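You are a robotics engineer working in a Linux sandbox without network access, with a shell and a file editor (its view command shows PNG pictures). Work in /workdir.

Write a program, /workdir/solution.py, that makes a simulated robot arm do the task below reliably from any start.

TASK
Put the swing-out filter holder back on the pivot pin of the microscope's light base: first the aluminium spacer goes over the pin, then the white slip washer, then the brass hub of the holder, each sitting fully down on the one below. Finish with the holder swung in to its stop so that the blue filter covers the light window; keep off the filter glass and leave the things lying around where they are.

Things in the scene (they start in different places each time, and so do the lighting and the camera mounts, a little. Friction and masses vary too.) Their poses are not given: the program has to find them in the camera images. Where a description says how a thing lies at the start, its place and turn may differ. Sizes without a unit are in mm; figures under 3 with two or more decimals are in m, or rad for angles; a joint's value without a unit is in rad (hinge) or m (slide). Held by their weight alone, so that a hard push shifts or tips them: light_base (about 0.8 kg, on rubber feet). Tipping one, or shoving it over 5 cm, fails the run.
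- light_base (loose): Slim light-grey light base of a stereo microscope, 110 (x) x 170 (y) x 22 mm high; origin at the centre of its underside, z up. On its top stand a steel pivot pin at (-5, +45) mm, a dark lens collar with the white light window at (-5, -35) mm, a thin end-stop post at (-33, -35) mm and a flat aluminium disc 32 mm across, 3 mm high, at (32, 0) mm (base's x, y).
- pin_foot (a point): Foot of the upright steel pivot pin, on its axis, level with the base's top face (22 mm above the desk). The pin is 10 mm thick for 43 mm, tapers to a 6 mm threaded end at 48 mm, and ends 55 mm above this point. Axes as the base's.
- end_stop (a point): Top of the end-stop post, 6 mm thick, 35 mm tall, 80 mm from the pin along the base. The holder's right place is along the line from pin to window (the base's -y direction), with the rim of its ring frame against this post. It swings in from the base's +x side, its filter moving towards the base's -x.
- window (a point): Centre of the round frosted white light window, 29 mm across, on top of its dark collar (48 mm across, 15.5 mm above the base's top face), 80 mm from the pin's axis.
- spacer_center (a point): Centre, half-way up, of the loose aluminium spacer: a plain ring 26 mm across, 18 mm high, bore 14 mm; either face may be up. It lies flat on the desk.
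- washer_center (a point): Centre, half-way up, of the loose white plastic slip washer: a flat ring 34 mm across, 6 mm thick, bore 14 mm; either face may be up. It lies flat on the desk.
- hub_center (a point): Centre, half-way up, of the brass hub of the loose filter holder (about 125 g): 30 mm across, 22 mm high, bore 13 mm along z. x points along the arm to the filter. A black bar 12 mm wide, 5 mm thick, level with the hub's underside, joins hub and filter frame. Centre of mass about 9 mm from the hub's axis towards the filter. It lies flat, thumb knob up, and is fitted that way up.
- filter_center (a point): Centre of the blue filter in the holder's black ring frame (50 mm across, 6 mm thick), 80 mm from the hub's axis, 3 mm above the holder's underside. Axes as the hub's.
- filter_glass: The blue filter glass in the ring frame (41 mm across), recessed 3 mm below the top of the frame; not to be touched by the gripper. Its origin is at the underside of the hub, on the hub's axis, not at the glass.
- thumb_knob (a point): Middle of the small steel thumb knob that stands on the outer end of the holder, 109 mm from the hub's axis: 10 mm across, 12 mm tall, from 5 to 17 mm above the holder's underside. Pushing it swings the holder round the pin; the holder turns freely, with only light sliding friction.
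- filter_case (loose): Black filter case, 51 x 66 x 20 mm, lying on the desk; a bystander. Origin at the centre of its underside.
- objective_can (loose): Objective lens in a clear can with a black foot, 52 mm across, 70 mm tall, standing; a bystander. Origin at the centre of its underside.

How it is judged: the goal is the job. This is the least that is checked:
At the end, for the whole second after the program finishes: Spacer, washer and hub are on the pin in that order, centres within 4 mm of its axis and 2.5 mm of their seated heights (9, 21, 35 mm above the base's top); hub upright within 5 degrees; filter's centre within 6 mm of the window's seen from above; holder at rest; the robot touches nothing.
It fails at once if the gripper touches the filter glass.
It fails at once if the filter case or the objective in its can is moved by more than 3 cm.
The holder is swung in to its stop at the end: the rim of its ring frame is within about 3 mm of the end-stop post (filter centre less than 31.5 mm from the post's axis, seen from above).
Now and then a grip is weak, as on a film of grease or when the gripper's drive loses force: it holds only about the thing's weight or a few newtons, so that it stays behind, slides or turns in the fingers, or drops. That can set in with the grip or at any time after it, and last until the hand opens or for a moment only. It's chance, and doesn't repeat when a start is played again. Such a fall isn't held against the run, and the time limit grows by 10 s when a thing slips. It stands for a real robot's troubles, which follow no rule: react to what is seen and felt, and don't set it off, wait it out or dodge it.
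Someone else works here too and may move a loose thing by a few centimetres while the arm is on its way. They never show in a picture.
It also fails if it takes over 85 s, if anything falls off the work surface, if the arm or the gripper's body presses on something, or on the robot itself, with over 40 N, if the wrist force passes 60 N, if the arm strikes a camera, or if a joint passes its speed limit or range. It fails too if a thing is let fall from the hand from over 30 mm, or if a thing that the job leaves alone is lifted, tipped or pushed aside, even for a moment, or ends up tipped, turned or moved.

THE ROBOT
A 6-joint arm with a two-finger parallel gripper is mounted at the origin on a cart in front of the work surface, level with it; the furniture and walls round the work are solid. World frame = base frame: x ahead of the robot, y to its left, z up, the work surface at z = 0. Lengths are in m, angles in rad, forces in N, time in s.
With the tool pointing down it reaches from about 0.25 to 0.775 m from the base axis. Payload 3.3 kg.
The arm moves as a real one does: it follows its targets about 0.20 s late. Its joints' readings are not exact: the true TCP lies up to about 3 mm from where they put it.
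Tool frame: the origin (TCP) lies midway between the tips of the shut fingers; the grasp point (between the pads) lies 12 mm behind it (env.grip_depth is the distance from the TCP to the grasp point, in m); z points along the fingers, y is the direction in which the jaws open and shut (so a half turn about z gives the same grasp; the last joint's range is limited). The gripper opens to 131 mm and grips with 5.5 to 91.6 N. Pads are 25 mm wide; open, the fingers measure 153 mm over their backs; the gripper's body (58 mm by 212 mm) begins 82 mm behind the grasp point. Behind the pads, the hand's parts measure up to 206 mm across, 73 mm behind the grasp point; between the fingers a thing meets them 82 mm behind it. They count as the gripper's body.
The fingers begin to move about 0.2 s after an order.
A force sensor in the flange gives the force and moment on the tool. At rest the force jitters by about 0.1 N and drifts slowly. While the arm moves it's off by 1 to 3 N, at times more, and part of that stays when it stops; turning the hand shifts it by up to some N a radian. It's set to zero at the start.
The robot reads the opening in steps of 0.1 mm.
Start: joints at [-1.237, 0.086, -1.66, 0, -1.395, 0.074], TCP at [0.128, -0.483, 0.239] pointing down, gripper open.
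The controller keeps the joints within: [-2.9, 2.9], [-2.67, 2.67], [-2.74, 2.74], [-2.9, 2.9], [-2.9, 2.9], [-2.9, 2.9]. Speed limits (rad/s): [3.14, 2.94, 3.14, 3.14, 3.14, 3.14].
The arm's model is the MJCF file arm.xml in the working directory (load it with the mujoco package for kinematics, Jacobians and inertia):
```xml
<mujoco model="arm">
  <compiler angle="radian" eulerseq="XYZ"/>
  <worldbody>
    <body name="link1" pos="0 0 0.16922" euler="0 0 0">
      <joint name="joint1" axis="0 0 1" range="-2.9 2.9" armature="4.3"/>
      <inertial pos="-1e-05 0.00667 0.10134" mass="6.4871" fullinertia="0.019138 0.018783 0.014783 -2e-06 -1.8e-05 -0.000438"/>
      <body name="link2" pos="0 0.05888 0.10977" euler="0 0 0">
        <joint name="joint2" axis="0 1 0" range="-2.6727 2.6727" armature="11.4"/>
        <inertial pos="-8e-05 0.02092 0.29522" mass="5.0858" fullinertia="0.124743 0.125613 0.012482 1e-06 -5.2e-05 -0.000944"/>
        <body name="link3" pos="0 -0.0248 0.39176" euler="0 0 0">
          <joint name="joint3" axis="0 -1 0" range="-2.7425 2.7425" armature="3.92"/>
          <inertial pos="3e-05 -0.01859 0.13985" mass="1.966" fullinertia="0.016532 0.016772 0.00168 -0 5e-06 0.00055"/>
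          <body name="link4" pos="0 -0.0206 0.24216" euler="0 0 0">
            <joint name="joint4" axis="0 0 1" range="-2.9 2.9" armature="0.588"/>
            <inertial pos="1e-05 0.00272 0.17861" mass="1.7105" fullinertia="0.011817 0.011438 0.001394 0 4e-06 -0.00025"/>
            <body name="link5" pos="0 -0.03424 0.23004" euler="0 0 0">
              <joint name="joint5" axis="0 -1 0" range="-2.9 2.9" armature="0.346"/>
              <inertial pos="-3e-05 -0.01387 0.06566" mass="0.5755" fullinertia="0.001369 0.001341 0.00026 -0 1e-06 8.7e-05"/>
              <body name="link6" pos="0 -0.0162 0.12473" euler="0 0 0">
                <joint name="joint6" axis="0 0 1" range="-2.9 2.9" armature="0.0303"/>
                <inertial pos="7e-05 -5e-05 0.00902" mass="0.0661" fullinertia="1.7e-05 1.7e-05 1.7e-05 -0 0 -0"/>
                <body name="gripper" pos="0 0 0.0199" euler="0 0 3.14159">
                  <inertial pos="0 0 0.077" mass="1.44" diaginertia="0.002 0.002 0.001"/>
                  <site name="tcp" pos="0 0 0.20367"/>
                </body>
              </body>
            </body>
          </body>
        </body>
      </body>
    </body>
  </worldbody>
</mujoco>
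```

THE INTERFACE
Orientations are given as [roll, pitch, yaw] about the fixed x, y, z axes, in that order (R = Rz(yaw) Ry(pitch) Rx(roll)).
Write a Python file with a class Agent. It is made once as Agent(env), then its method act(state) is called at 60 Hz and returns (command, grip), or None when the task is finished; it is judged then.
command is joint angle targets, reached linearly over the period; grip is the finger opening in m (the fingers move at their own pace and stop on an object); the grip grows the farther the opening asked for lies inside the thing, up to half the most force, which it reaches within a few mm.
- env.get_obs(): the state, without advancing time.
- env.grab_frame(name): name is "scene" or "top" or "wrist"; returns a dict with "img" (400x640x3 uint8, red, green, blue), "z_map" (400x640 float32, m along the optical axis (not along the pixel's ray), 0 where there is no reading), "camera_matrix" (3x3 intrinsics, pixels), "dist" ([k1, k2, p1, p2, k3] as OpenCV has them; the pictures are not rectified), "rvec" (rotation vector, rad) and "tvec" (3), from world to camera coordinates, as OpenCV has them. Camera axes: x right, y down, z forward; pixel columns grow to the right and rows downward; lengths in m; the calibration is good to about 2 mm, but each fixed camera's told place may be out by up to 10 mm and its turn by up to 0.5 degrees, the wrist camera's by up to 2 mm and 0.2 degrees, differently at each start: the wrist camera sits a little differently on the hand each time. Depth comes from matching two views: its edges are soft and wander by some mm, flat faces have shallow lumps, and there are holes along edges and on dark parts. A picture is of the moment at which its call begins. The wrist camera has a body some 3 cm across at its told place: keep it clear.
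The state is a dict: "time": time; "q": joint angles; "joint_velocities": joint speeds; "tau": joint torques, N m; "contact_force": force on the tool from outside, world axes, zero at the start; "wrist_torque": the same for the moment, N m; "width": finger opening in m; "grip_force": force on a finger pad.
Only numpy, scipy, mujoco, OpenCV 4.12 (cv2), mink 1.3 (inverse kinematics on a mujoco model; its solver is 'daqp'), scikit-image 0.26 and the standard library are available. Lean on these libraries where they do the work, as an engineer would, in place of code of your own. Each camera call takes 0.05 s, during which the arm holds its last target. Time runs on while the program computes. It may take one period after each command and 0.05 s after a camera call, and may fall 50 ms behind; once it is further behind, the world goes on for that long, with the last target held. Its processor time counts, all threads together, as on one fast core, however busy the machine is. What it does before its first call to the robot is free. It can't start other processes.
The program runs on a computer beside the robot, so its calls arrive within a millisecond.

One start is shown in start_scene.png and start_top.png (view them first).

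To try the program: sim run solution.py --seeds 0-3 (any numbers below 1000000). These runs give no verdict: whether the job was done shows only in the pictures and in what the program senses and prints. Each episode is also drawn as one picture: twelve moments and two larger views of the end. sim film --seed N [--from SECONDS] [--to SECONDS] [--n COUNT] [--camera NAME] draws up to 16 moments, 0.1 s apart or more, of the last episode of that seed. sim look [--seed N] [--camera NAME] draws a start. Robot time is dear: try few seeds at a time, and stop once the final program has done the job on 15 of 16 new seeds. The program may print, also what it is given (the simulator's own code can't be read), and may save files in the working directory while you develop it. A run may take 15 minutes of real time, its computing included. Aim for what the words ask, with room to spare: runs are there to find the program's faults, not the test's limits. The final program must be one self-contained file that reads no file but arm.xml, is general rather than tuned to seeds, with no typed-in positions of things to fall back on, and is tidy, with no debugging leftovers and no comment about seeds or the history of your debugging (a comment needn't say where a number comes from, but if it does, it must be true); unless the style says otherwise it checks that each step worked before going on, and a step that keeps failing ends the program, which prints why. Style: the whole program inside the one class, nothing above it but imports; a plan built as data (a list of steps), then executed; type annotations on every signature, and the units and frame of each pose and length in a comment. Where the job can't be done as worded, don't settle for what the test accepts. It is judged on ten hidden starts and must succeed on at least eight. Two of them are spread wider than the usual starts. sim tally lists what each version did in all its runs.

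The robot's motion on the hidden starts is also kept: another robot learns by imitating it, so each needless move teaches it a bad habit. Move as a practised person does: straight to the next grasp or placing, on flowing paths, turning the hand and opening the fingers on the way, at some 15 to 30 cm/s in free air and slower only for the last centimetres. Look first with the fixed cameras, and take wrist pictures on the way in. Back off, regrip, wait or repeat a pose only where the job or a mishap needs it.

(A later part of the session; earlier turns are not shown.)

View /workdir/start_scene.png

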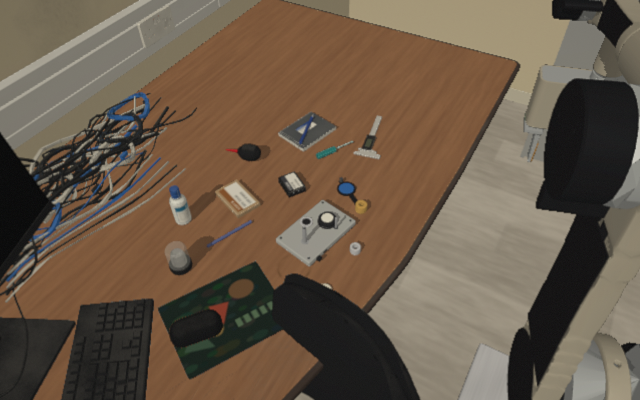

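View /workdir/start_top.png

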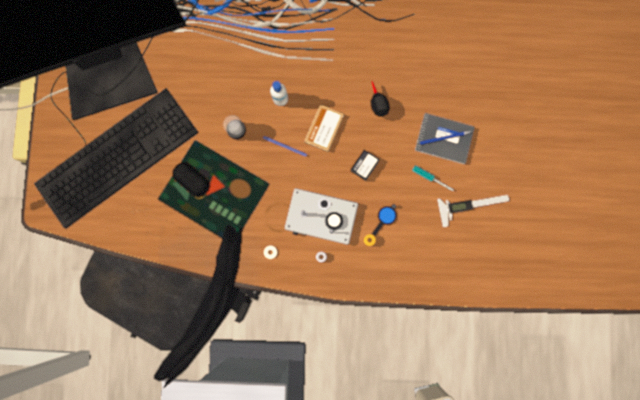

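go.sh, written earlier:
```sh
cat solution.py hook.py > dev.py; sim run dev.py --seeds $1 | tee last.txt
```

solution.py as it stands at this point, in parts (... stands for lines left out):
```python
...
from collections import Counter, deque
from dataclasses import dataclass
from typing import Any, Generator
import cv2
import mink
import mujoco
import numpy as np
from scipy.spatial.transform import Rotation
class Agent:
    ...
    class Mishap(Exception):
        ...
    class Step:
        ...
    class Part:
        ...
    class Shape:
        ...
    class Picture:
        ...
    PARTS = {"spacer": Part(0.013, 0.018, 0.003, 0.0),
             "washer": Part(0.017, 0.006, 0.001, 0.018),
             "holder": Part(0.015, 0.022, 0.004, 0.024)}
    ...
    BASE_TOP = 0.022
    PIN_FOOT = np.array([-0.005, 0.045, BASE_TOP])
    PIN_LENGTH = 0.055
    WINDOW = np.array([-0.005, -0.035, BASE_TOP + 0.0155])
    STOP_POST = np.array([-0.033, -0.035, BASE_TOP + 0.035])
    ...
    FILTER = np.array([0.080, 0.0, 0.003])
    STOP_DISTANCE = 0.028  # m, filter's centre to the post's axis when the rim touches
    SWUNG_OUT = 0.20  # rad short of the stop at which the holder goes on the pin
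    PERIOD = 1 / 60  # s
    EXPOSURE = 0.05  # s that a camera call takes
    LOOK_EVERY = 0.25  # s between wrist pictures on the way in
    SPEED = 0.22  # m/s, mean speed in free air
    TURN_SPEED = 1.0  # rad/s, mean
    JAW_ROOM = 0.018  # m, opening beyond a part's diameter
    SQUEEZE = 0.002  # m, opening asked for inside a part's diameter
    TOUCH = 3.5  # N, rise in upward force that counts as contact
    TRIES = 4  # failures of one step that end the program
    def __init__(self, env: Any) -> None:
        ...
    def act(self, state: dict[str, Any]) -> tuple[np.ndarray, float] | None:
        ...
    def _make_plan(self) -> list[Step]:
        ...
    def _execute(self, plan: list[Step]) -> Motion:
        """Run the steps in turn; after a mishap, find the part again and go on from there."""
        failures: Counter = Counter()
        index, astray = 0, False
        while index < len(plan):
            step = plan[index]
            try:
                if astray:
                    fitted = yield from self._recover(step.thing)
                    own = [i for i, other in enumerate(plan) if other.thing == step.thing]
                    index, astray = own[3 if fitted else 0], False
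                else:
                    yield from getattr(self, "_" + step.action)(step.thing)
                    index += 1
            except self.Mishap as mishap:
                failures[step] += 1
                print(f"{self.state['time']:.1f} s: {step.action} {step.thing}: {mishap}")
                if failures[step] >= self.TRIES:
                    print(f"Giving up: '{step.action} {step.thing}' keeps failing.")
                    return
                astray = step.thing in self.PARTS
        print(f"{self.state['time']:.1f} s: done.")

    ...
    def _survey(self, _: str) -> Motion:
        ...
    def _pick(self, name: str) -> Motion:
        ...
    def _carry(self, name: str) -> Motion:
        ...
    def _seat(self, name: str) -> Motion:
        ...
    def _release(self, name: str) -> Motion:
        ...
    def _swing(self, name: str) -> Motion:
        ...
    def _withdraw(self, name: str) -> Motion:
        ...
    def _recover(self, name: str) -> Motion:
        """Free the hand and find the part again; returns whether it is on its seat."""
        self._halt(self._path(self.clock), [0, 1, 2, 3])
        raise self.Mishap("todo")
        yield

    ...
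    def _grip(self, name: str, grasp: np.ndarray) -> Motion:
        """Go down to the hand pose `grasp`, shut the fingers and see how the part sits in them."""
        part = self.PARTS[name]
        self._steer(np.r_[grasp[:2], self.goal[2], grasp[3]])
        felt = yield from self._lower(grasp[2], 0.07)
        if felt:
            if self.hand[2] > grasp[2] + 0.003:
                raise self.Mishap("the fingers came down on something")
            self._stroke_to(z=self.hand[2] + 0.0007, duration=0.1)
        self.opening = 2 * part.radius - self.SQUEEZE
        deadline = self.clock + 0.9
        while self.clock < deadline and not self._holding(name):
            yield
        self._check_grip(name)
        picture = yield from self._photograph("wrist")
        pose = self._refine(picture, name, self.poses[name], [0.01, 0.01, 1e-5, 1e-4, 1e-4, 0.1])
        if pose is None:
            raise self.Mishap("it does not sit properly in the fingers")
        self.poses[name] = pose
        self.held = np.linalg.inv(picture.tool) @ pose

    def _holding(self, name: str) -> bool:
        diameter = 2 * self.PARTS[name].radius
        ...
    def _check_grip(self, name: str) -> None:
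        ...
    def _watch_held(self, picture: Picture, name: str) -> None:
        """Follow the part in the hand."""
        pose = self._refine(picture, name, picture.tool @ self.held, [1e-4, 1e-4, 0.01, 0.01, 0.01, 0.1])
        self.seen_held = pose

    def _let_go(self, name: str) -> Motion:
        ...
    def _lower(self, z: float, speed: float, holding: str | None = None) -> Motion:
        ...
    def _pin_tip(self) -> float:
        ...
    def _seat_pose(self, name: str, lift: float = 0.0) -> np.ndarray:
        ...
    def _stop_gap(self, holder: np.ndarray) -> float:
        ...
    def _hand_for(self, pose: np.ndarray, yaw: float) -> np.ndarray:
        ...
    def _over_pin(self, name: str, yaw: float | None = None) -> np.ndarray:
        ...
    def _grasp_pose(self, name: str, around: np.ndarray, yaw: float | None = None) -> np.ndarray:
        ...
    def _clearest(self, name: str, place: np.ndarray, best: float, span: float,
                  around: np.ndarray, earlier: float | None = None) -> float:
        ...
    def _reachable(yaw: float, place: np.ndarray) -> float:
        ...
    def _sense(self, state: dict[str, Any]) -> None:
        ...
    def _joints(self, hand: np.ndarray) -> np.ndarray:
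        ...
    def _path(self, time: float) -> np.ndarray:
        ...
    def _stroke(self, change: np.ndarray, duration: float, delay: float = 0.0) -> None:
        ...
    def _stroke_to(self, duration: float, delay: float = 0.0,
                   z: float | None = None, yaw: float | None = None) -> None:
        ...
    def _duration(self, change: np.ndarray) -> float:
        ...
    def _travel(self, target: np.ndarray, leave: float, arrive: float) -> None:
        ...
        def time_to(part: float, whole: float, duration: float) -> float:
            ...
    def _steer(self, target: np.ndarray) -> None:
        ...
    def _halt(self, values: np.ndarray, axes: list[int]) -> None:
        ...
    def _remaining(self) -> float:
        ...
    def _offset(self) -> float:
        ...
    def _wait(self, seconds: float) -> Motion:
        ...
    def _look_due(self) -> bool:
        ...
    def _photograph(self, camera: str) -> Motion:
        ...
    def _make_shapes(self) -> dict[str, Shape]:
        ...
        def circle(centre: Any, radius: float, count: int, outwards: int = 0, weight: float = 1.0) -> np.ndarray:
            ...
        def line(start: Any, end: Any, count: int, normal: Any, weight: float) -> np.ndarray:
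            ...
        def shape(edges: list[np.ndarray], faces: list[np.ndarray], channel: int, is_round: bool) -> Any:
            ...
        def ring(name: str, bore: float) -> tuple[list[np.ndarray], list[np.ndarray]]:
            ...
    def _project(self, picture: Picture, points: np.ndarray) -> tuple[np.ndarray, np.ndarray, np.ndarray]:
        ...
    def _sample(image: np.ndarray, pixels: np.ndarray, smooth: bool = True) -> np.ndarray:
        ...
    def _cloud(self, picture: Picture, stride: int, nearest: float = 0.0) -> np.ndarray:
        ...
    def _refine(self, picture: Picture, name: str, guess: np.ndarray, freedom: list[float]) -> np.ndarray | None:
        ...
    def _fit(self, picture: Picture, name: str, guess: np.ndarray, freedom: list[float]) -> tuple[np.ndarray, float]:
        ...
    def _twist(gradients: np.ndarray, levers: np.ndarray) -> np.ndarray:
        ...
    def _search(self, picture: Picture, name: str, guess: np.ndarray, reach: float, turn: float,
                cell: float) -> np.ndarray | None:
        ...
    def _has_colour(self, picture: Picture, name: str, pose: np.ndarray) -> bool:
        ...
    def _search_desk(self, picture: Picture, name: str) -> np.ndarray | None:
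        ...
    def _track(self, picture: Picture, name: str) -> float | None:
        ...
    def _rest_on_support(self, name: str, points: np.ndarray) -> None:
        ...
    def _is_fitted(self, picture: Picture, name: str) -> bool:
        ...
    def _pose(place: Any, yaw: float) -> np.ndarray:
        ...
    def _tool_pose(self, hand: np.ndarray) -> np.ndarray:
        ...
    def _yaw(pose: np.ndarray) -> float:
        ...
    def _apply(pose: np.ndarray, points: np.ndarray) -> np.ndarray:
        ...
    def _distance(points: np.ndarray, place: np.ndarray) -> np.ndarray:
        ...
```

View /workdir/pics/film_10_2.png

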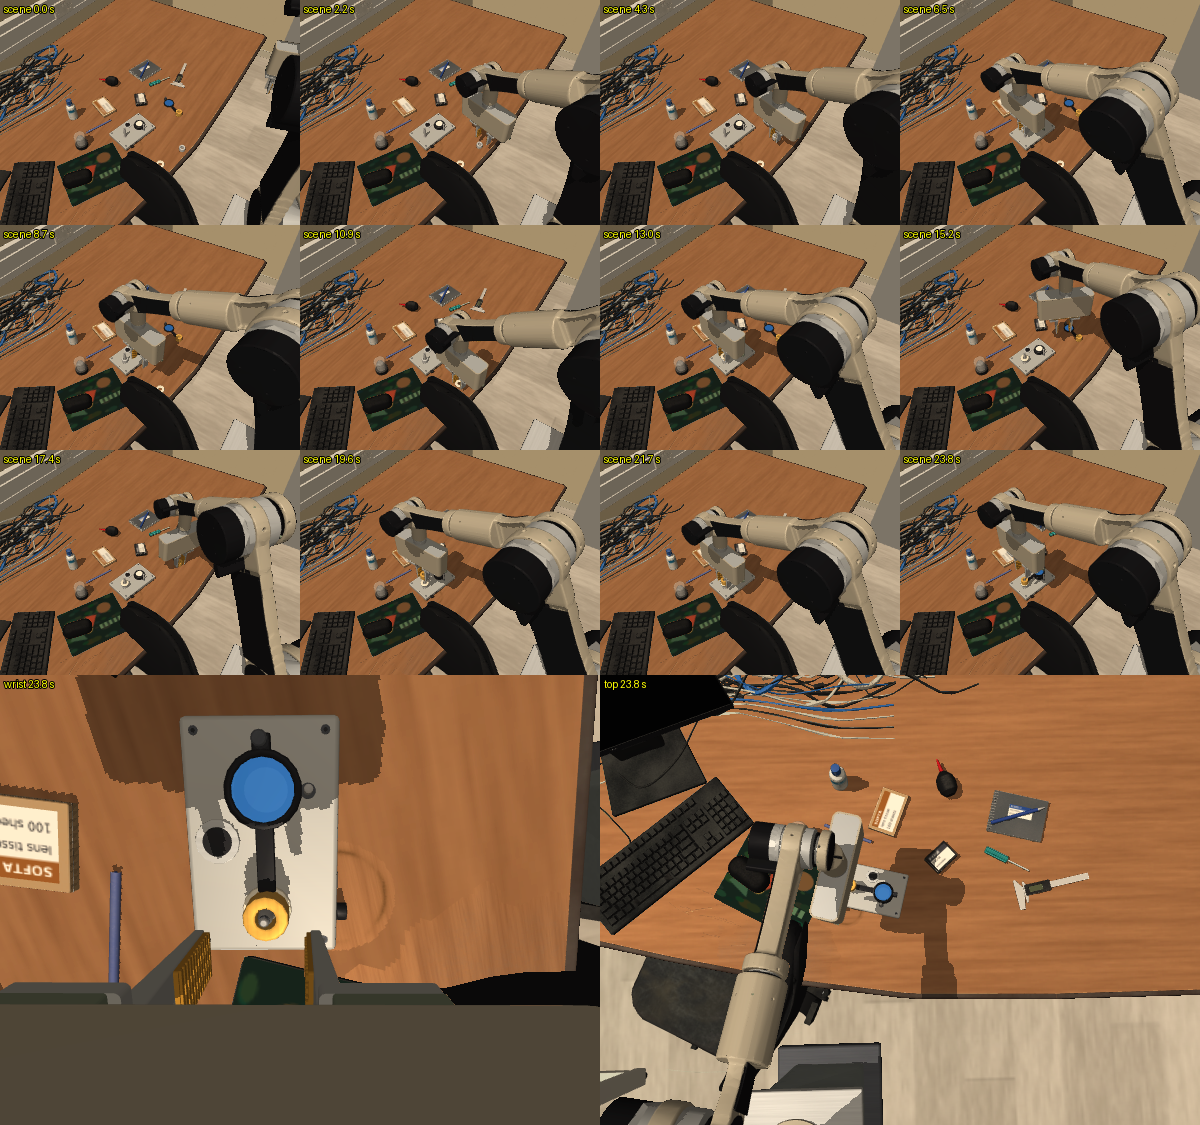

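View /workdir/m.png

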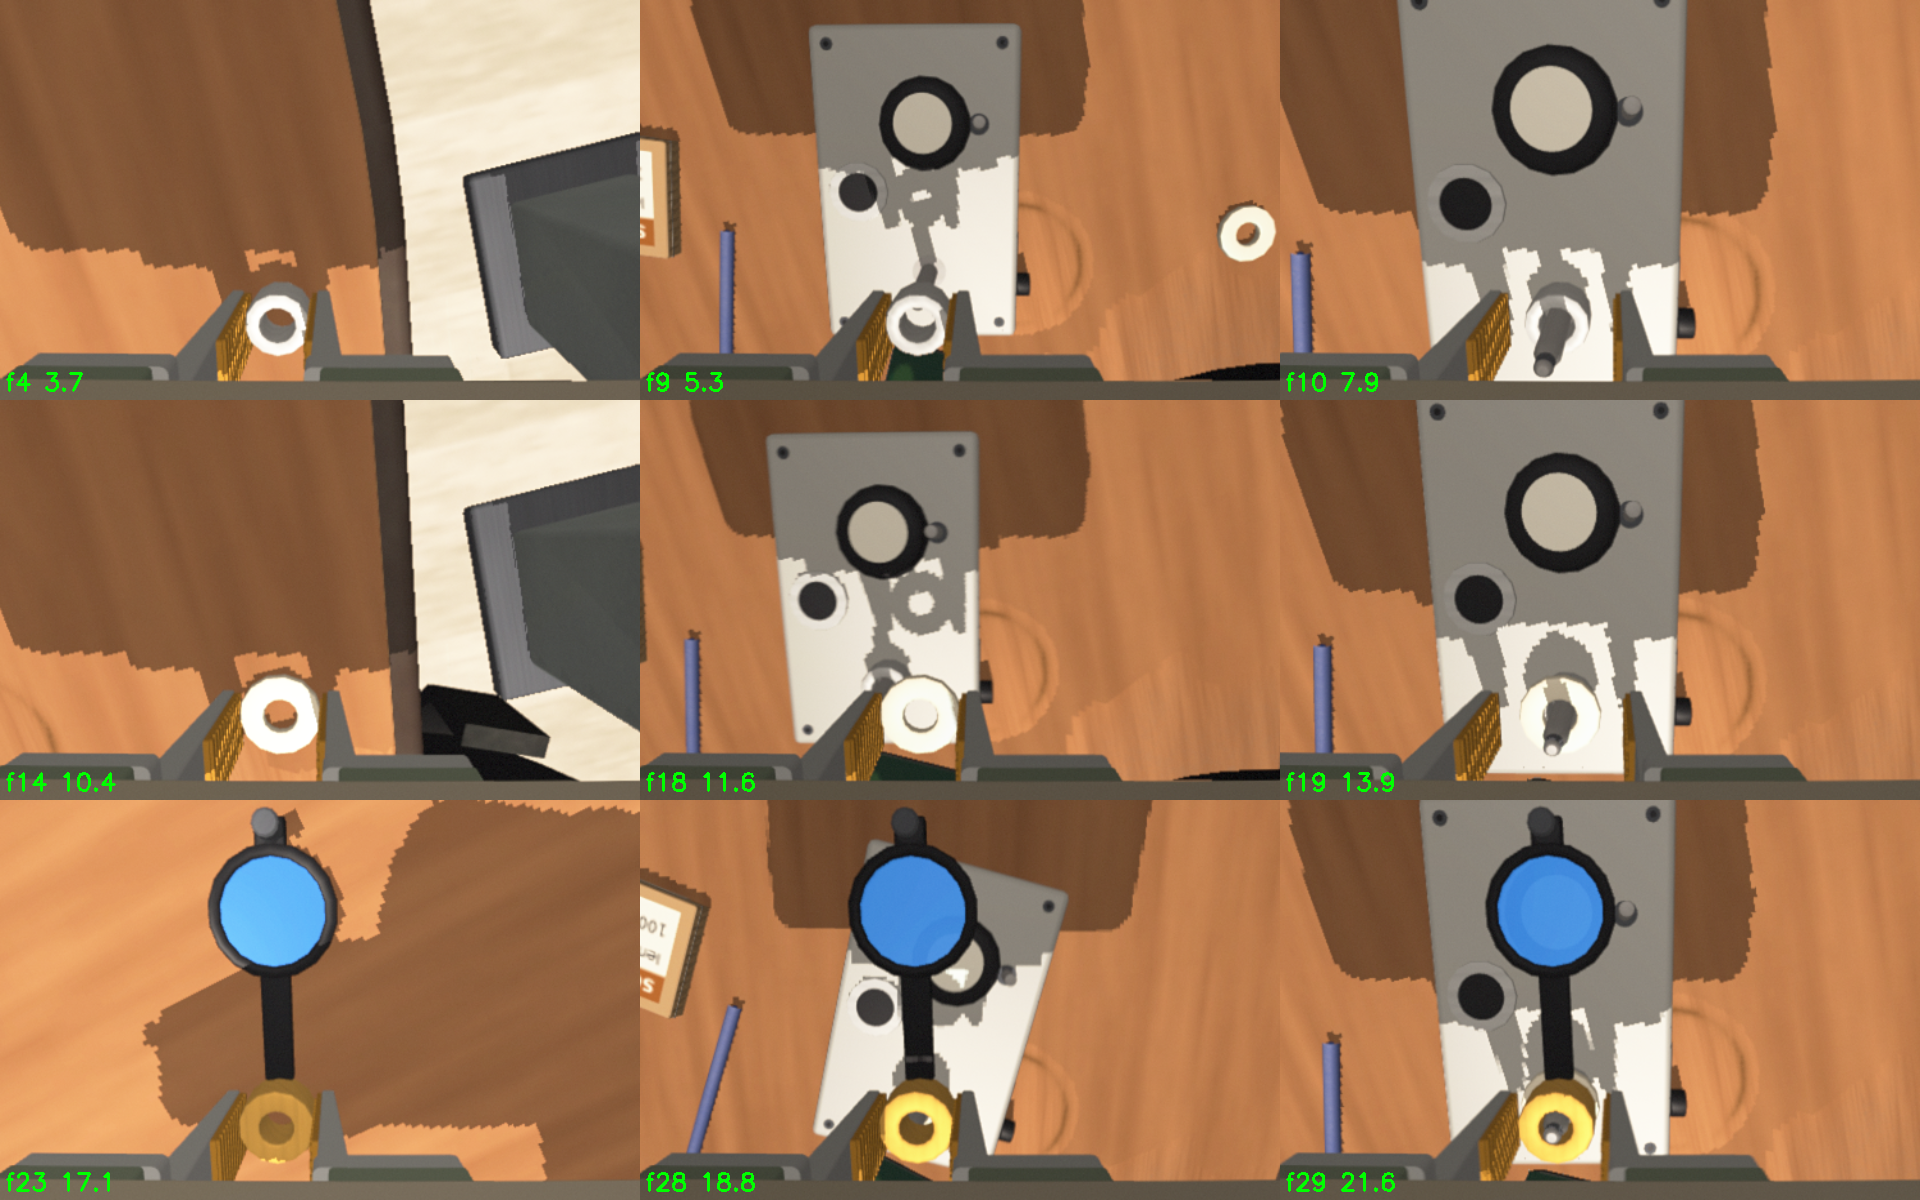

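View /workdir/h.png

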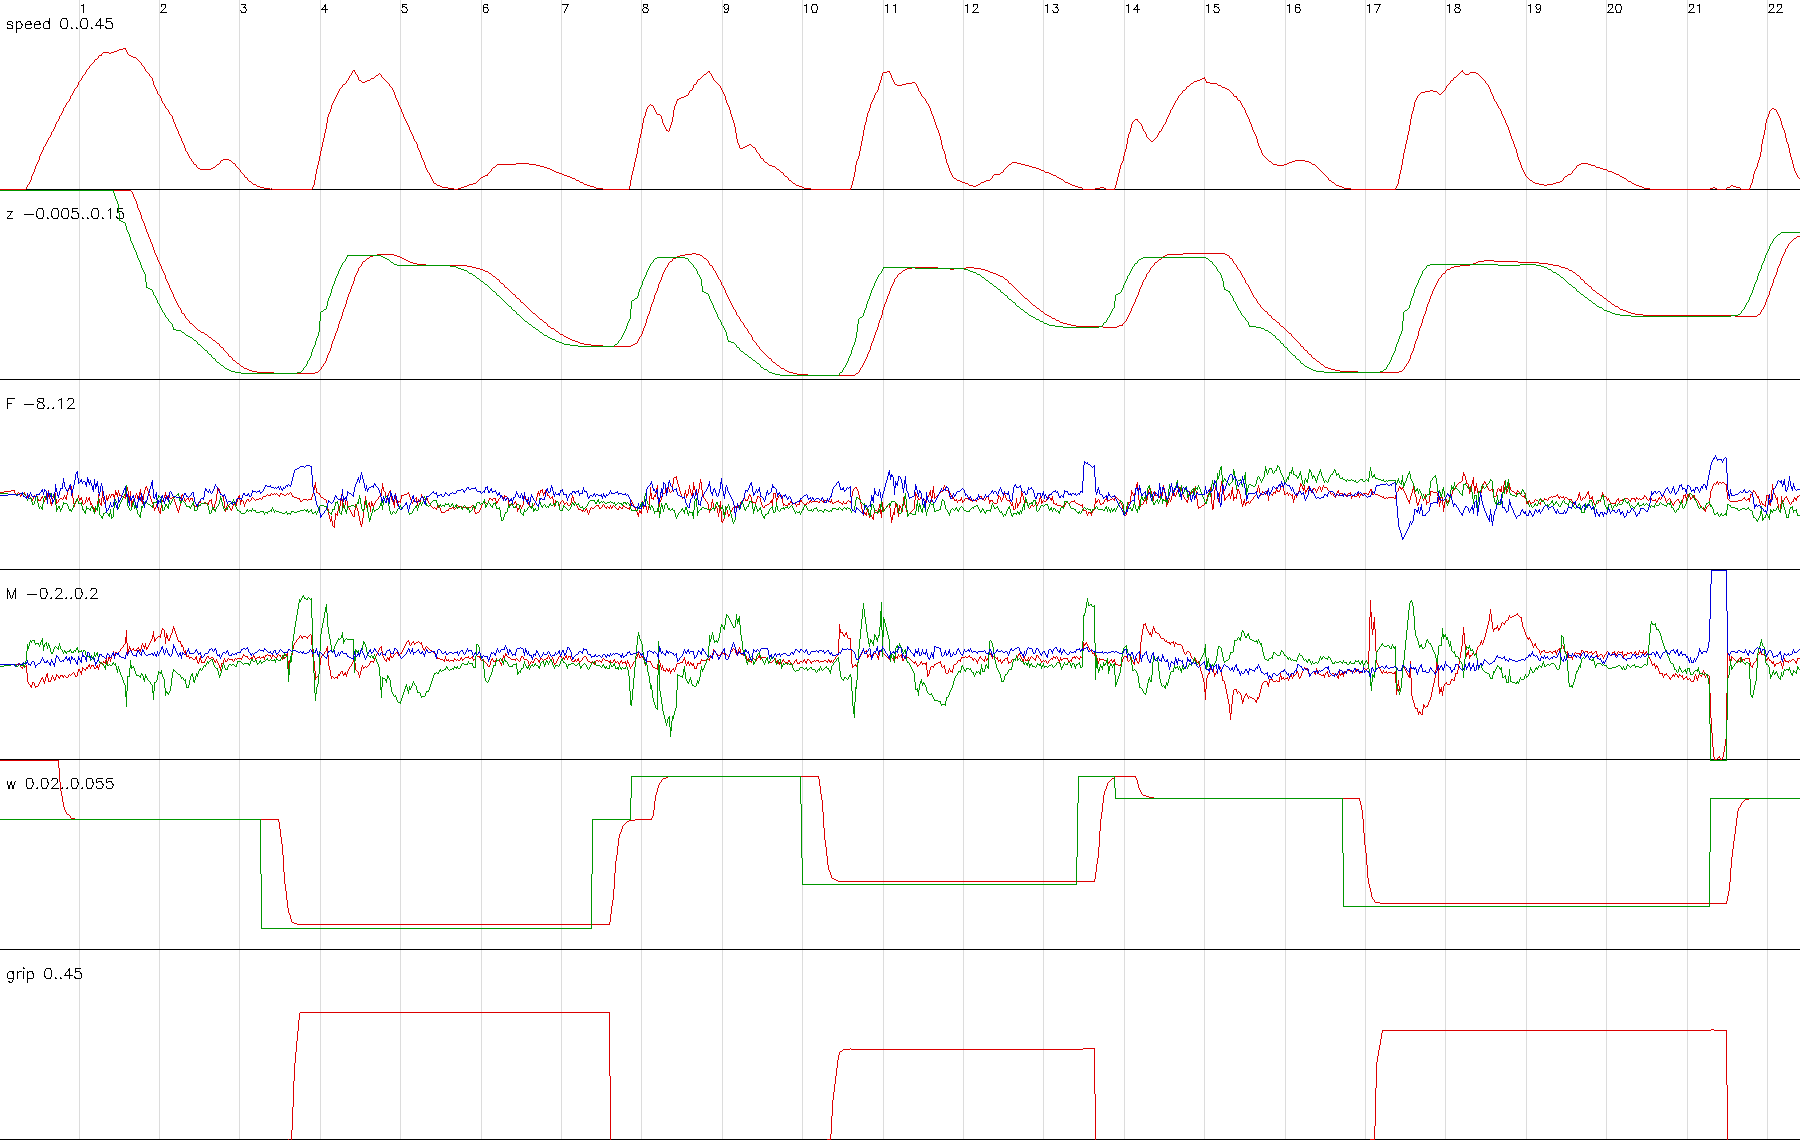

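```bash
cd /workdir; python3 - <<'E'
s=open('solution.py').read()
def rep(a,b):
    global s
    assert s.count(a)==1,(s.count(a),a); s=s.replace(a,b)
rep('''                    fitted = yield from self._recover(step.thing)
                    own = [i for i, other in enumerate(plan) if other.thing == step.thing]
                    index, astray = own[3 if fitted else 0], False
''','''                    action = yield from self._recover(step.thing)
                    index, astray = plan.index(self.Step(action, step.thing)), False
''')
rep('''        """Free the hand and find the part again; returns whether it is on its seat."""
        self._halt(self._path(self.clock), [0, 1, 2, 3])
        raise self.Mishap("todo")
        yield
''','''        """Free the hand and find the part again; returns the action with which to go on."""
        self._halt(self._path(self.clock), [0, 1, 2, 3])
        if self.state["grip_force"] > 0.3 and self.opening < self.state["width"]:
            yield from self._set_down(name)
        yield from self._let_go(name)
        for height in (0.0, 0.16):
            if height > self.goal[2]:
                self._stroke_to(z=height, duration=0.8)
                yield from self._wait(0.9)
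            picture = yield from self._photograph("wrist")
            if self._is_fitted(picture, name):
                return "swing" if name == "holder" else "release"
            for level in (0.0, self.BASE_TOP):
                guess = self._pose([*self.hand[:2], self.poses["base"][2, 3] + level], 0.0)
                pose = self._search(picture, name, guess, 0.18, np.pi, 0.0015 if self.shapes[name].round else 0.003)
                if pose is not None:
                    self.poses[name] = pose
                    return "pick"
        raise self.Mishap("it is not to be seen")

    def _set_down(self, name: str) -> Motion:
        """Put the held part back where it was picked up."""
        place = self._hand_for(self.poses[name], self.picked_yaw)
        self._travel(place + [0, 0, 0.015, 0], leave=self.goal[2], arrive=0.065)
        yield from self._wait(self._remaining() - 0.2)
        yield from self._lower(place[2], 0.07)
''')
rep('''        self.held = np.linalg.inv(picture.tool) @ pose

''','''        self.held = np.linalg.inv(picture.tool) @ pose
        self.picked_yaw = self.goal[3]

''')
rep('''        self.seen_held = pose
''','''        if pose is not None and np.arccos(min(pose[2, 2], 1)) > 0.07:
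            raise self.Mishap("it has turned in the fingers")
''')
open('solution.py','w').write(s)
E
bash go.sh 0-1,3-8 || true
```

```text
seed 0: stopped at 3.63 s: the program stopped with an error, or used up its computing time (3.63 s, 0.14 s of it while the program computed)
  peaks (forces smoothed over 0.04 s; joint_speed as a share of its limit): {'wrist_N': 1.4, 'joint_speed': 0.33}
  printed:
    Traceback (most recent call last):
      File "/workdir/dev.py", line 781, in act
        r=_Base.act(s,st)
      File "/workdir/dev.py", line 105, in act
        next(self.routine)
        ~~~~^^^^^^^^^^^^^^
      File "/workdir/dev.py", line 128, in _execute
        action = yield from self._recover(step.thing)
                 ^^^^^^^^^^^^^^^^^^^^^^^^^^^^^^^^^^^^
      File "/workdir/dev.py", line 765, in g
        try: return (yield from f(*a,**k))
                     ^^^^^^^^^^^^^^^^^^^^
      File "/workdir/dev.py", line 257, in _recover
        yield from self._set_down(name)
      File "/workdir/dev.py", line 765, in g
        try: return (yield from f(*a,**k))
                     ^^^^^^^^^^^^^^^^^^^^
      File "/workdir/dev.py", line 276, in _set_down
        place = self._hand_for(self.poses[name], self.picked_yaw)
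                                                 ^^^^^^^^^^^^^^^
    AttributeError: 'Agent' object has no attribute 'picked_yaw'
    3.6 s: pick spacer: it does not sit properly in the fingers
seed 1: ran (22.97 s, 0.07 s of it while the program computed)
  peaks (forces smoothed over 0.04 s; joint_speed as a share of its limit): {'wrist_N': 7.9, 'joint_speed': 0.5}
  printed:
    Rim 1.3 mm from the stop, filter 1.3 mm from the window's centre.
    21.6 s: done.
    /workdir/data/r495985415257
seed 3: stopped at 3.73 s: the program stopped with an error, or used up its computing time (3.73 s, 0.13 s of it while the program computed)
  peaks (forces smoothed over 0.04 s; joint_speed as a share of its limit): {'wrist_N': 1.25, 'joint_speed': 0.23}; upsets: ['spacer was moved 25 mm at 1.4 s']
  printed:
    Traceback (most recent call last):
      File "/workdir/dev.py", line 781, in act
        r=_Base.act(s,st)
      File "/workdir/dev.py", line 105, in act
        next(self.routine)
        ~~~~^^^^^^^^^^^^^^
      File "/workdir/dev.py", line 128, in _execute
        action = yield from self._recover(step.thing)
                 ^^^^^^^^^^^^^^^^^^^^^^^^^^^^^^^^^^^^
      File "/workdir/dev.py", line 765, in g
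        try: return (yield from f(*a,**k))
                     ^^^^^^^^^^^^^^^^^^^^
      File "/workdir/dev.py", line 257, in _recover
        yield from self._set_down(name)
      File "/workdir/dev.py", line 765, in g
        try: return (yield from f(*a,**k))
                     ^^^^^^^^^^^^^^^^^^^^
      File "/workdir/dev.py", line 276, in _set_down
        place = self._hand_for(self.poses[name], self.picked_yaw)
                                                 ^^^^^^^^^^^^^^^
    AttributeError: 'Agent' object has no attribute 'picked_yaw'
    3.7 s: pick spacer: it does not sit properly in the fingers
seed 4: ran (23.38 s, 0.12 s of it while the program computed)
  peaks (forces smoothed over 0.04 s; joint_speed as a share of its limit): {'wrist_N': 26.28, 'joint_speed': 0.53}
  printed:
    Rim 0.9 mm from the stop, filter 0.9 mm from the window's centre.
    22.0 s: done.
    /workdir/data/r505833038120
seed 5: ran (23.86 s, 0.12 s of it while the program computed)
  peaks (forces smoothed over 0.04 s; joint_speed as a share of its limit): {'wrist_N': 26.74, 'joint_speed': 0.45}
  printed:
    Rim 0.9 mm from the stop, filter 1.0 mm from the window's centre.
    22.5 s: done.
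    /workdir/data/r512693217025
seed 6: ran (19.19 s, 0.11 s of it while the program computed)
  peaks (forces smoothed over 0.04 s; joint_speed as a share of its limit): {'wrist_N': 13.01, 'joint_speed': 0.29}
  printed:
    10.3 s: carry washer: the fingers are empty
    12.8 s: carry washer: the fingers are empty
    15.4 s: carry washer: the fingers are empty
    17.9 s: carry washer: the fingers are empty
    Giving up: 'carry washer' keeps failing.
    /workdir/data/r495759745652
seed 7: ran (22.69 s, 0.12 s of it while the program computed)
  peaks (forces smoothed over 0.04 s; joint_speed as a share of its limit): {'wrist_N': 6.53, 'joint_speed': 0.23}
  printed:
    Rim 0.8 mm from the stop, filter 1.0 mm from the window's centre.
    21.3 s: done.
    /workdir/data/r557412052824
seed 8: stopped at 26.39 s: the program stopped with an error, or used up its computing time (26.39 s, 0.12 s of it while the program computed)
  peaks (forces smoothed over 0.04 s; joint_speed as a share of its limit): {'wrist_N': 5.07, 'joint_speed': 0.32}; upsets: ['spacer was moved 16 mm at 1.7 s']
  printed:
    Traceback (most recent call last):
      File "/workdir/dev.py", line 784, in act
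        s.sv=1; n=f"/workdir/data/r{_tm.time_ns()%10**12}"; _pk.dump((np.array(s.L),s.F),open(n+'.pkl','wb')); open(n+'.txt','w').write('\n'.join(s.E)+'\n'); print(n)
                                                            ~~~~~~~~^^^^^^^^^^^^^^^^^^^^^^^^^^^^^^^^^^^^^^^^^
    OSError: [Errno 27] File too large
    18.3 s: carry holder: the fingers are empty
    Rim 1.0 mm from the stop, filter 1.1 mm from the window's centre.
    26.3 s: done.
seed 0 drawn, picture: /workdir/pics/film_18_0.png
seed 1 drawn, picture: /workdir/pics/film_18_1.png
seed 3 drawn, picture: /workdir/pics/film_18_3.png
seed 4 drawn, picture: /workdir/pics/film_18_4.png
seed 5 drawn, picture: /workdir/pics/film_18_5.png
seed 6 drawn, picture: /workdir/pics/film_18_6.png
seed 7 drawn, picture: /workdir/pics/film_18_7.png
seed 8 drawn, picture: /workdir/pics/film_18_8.png
8 run
```

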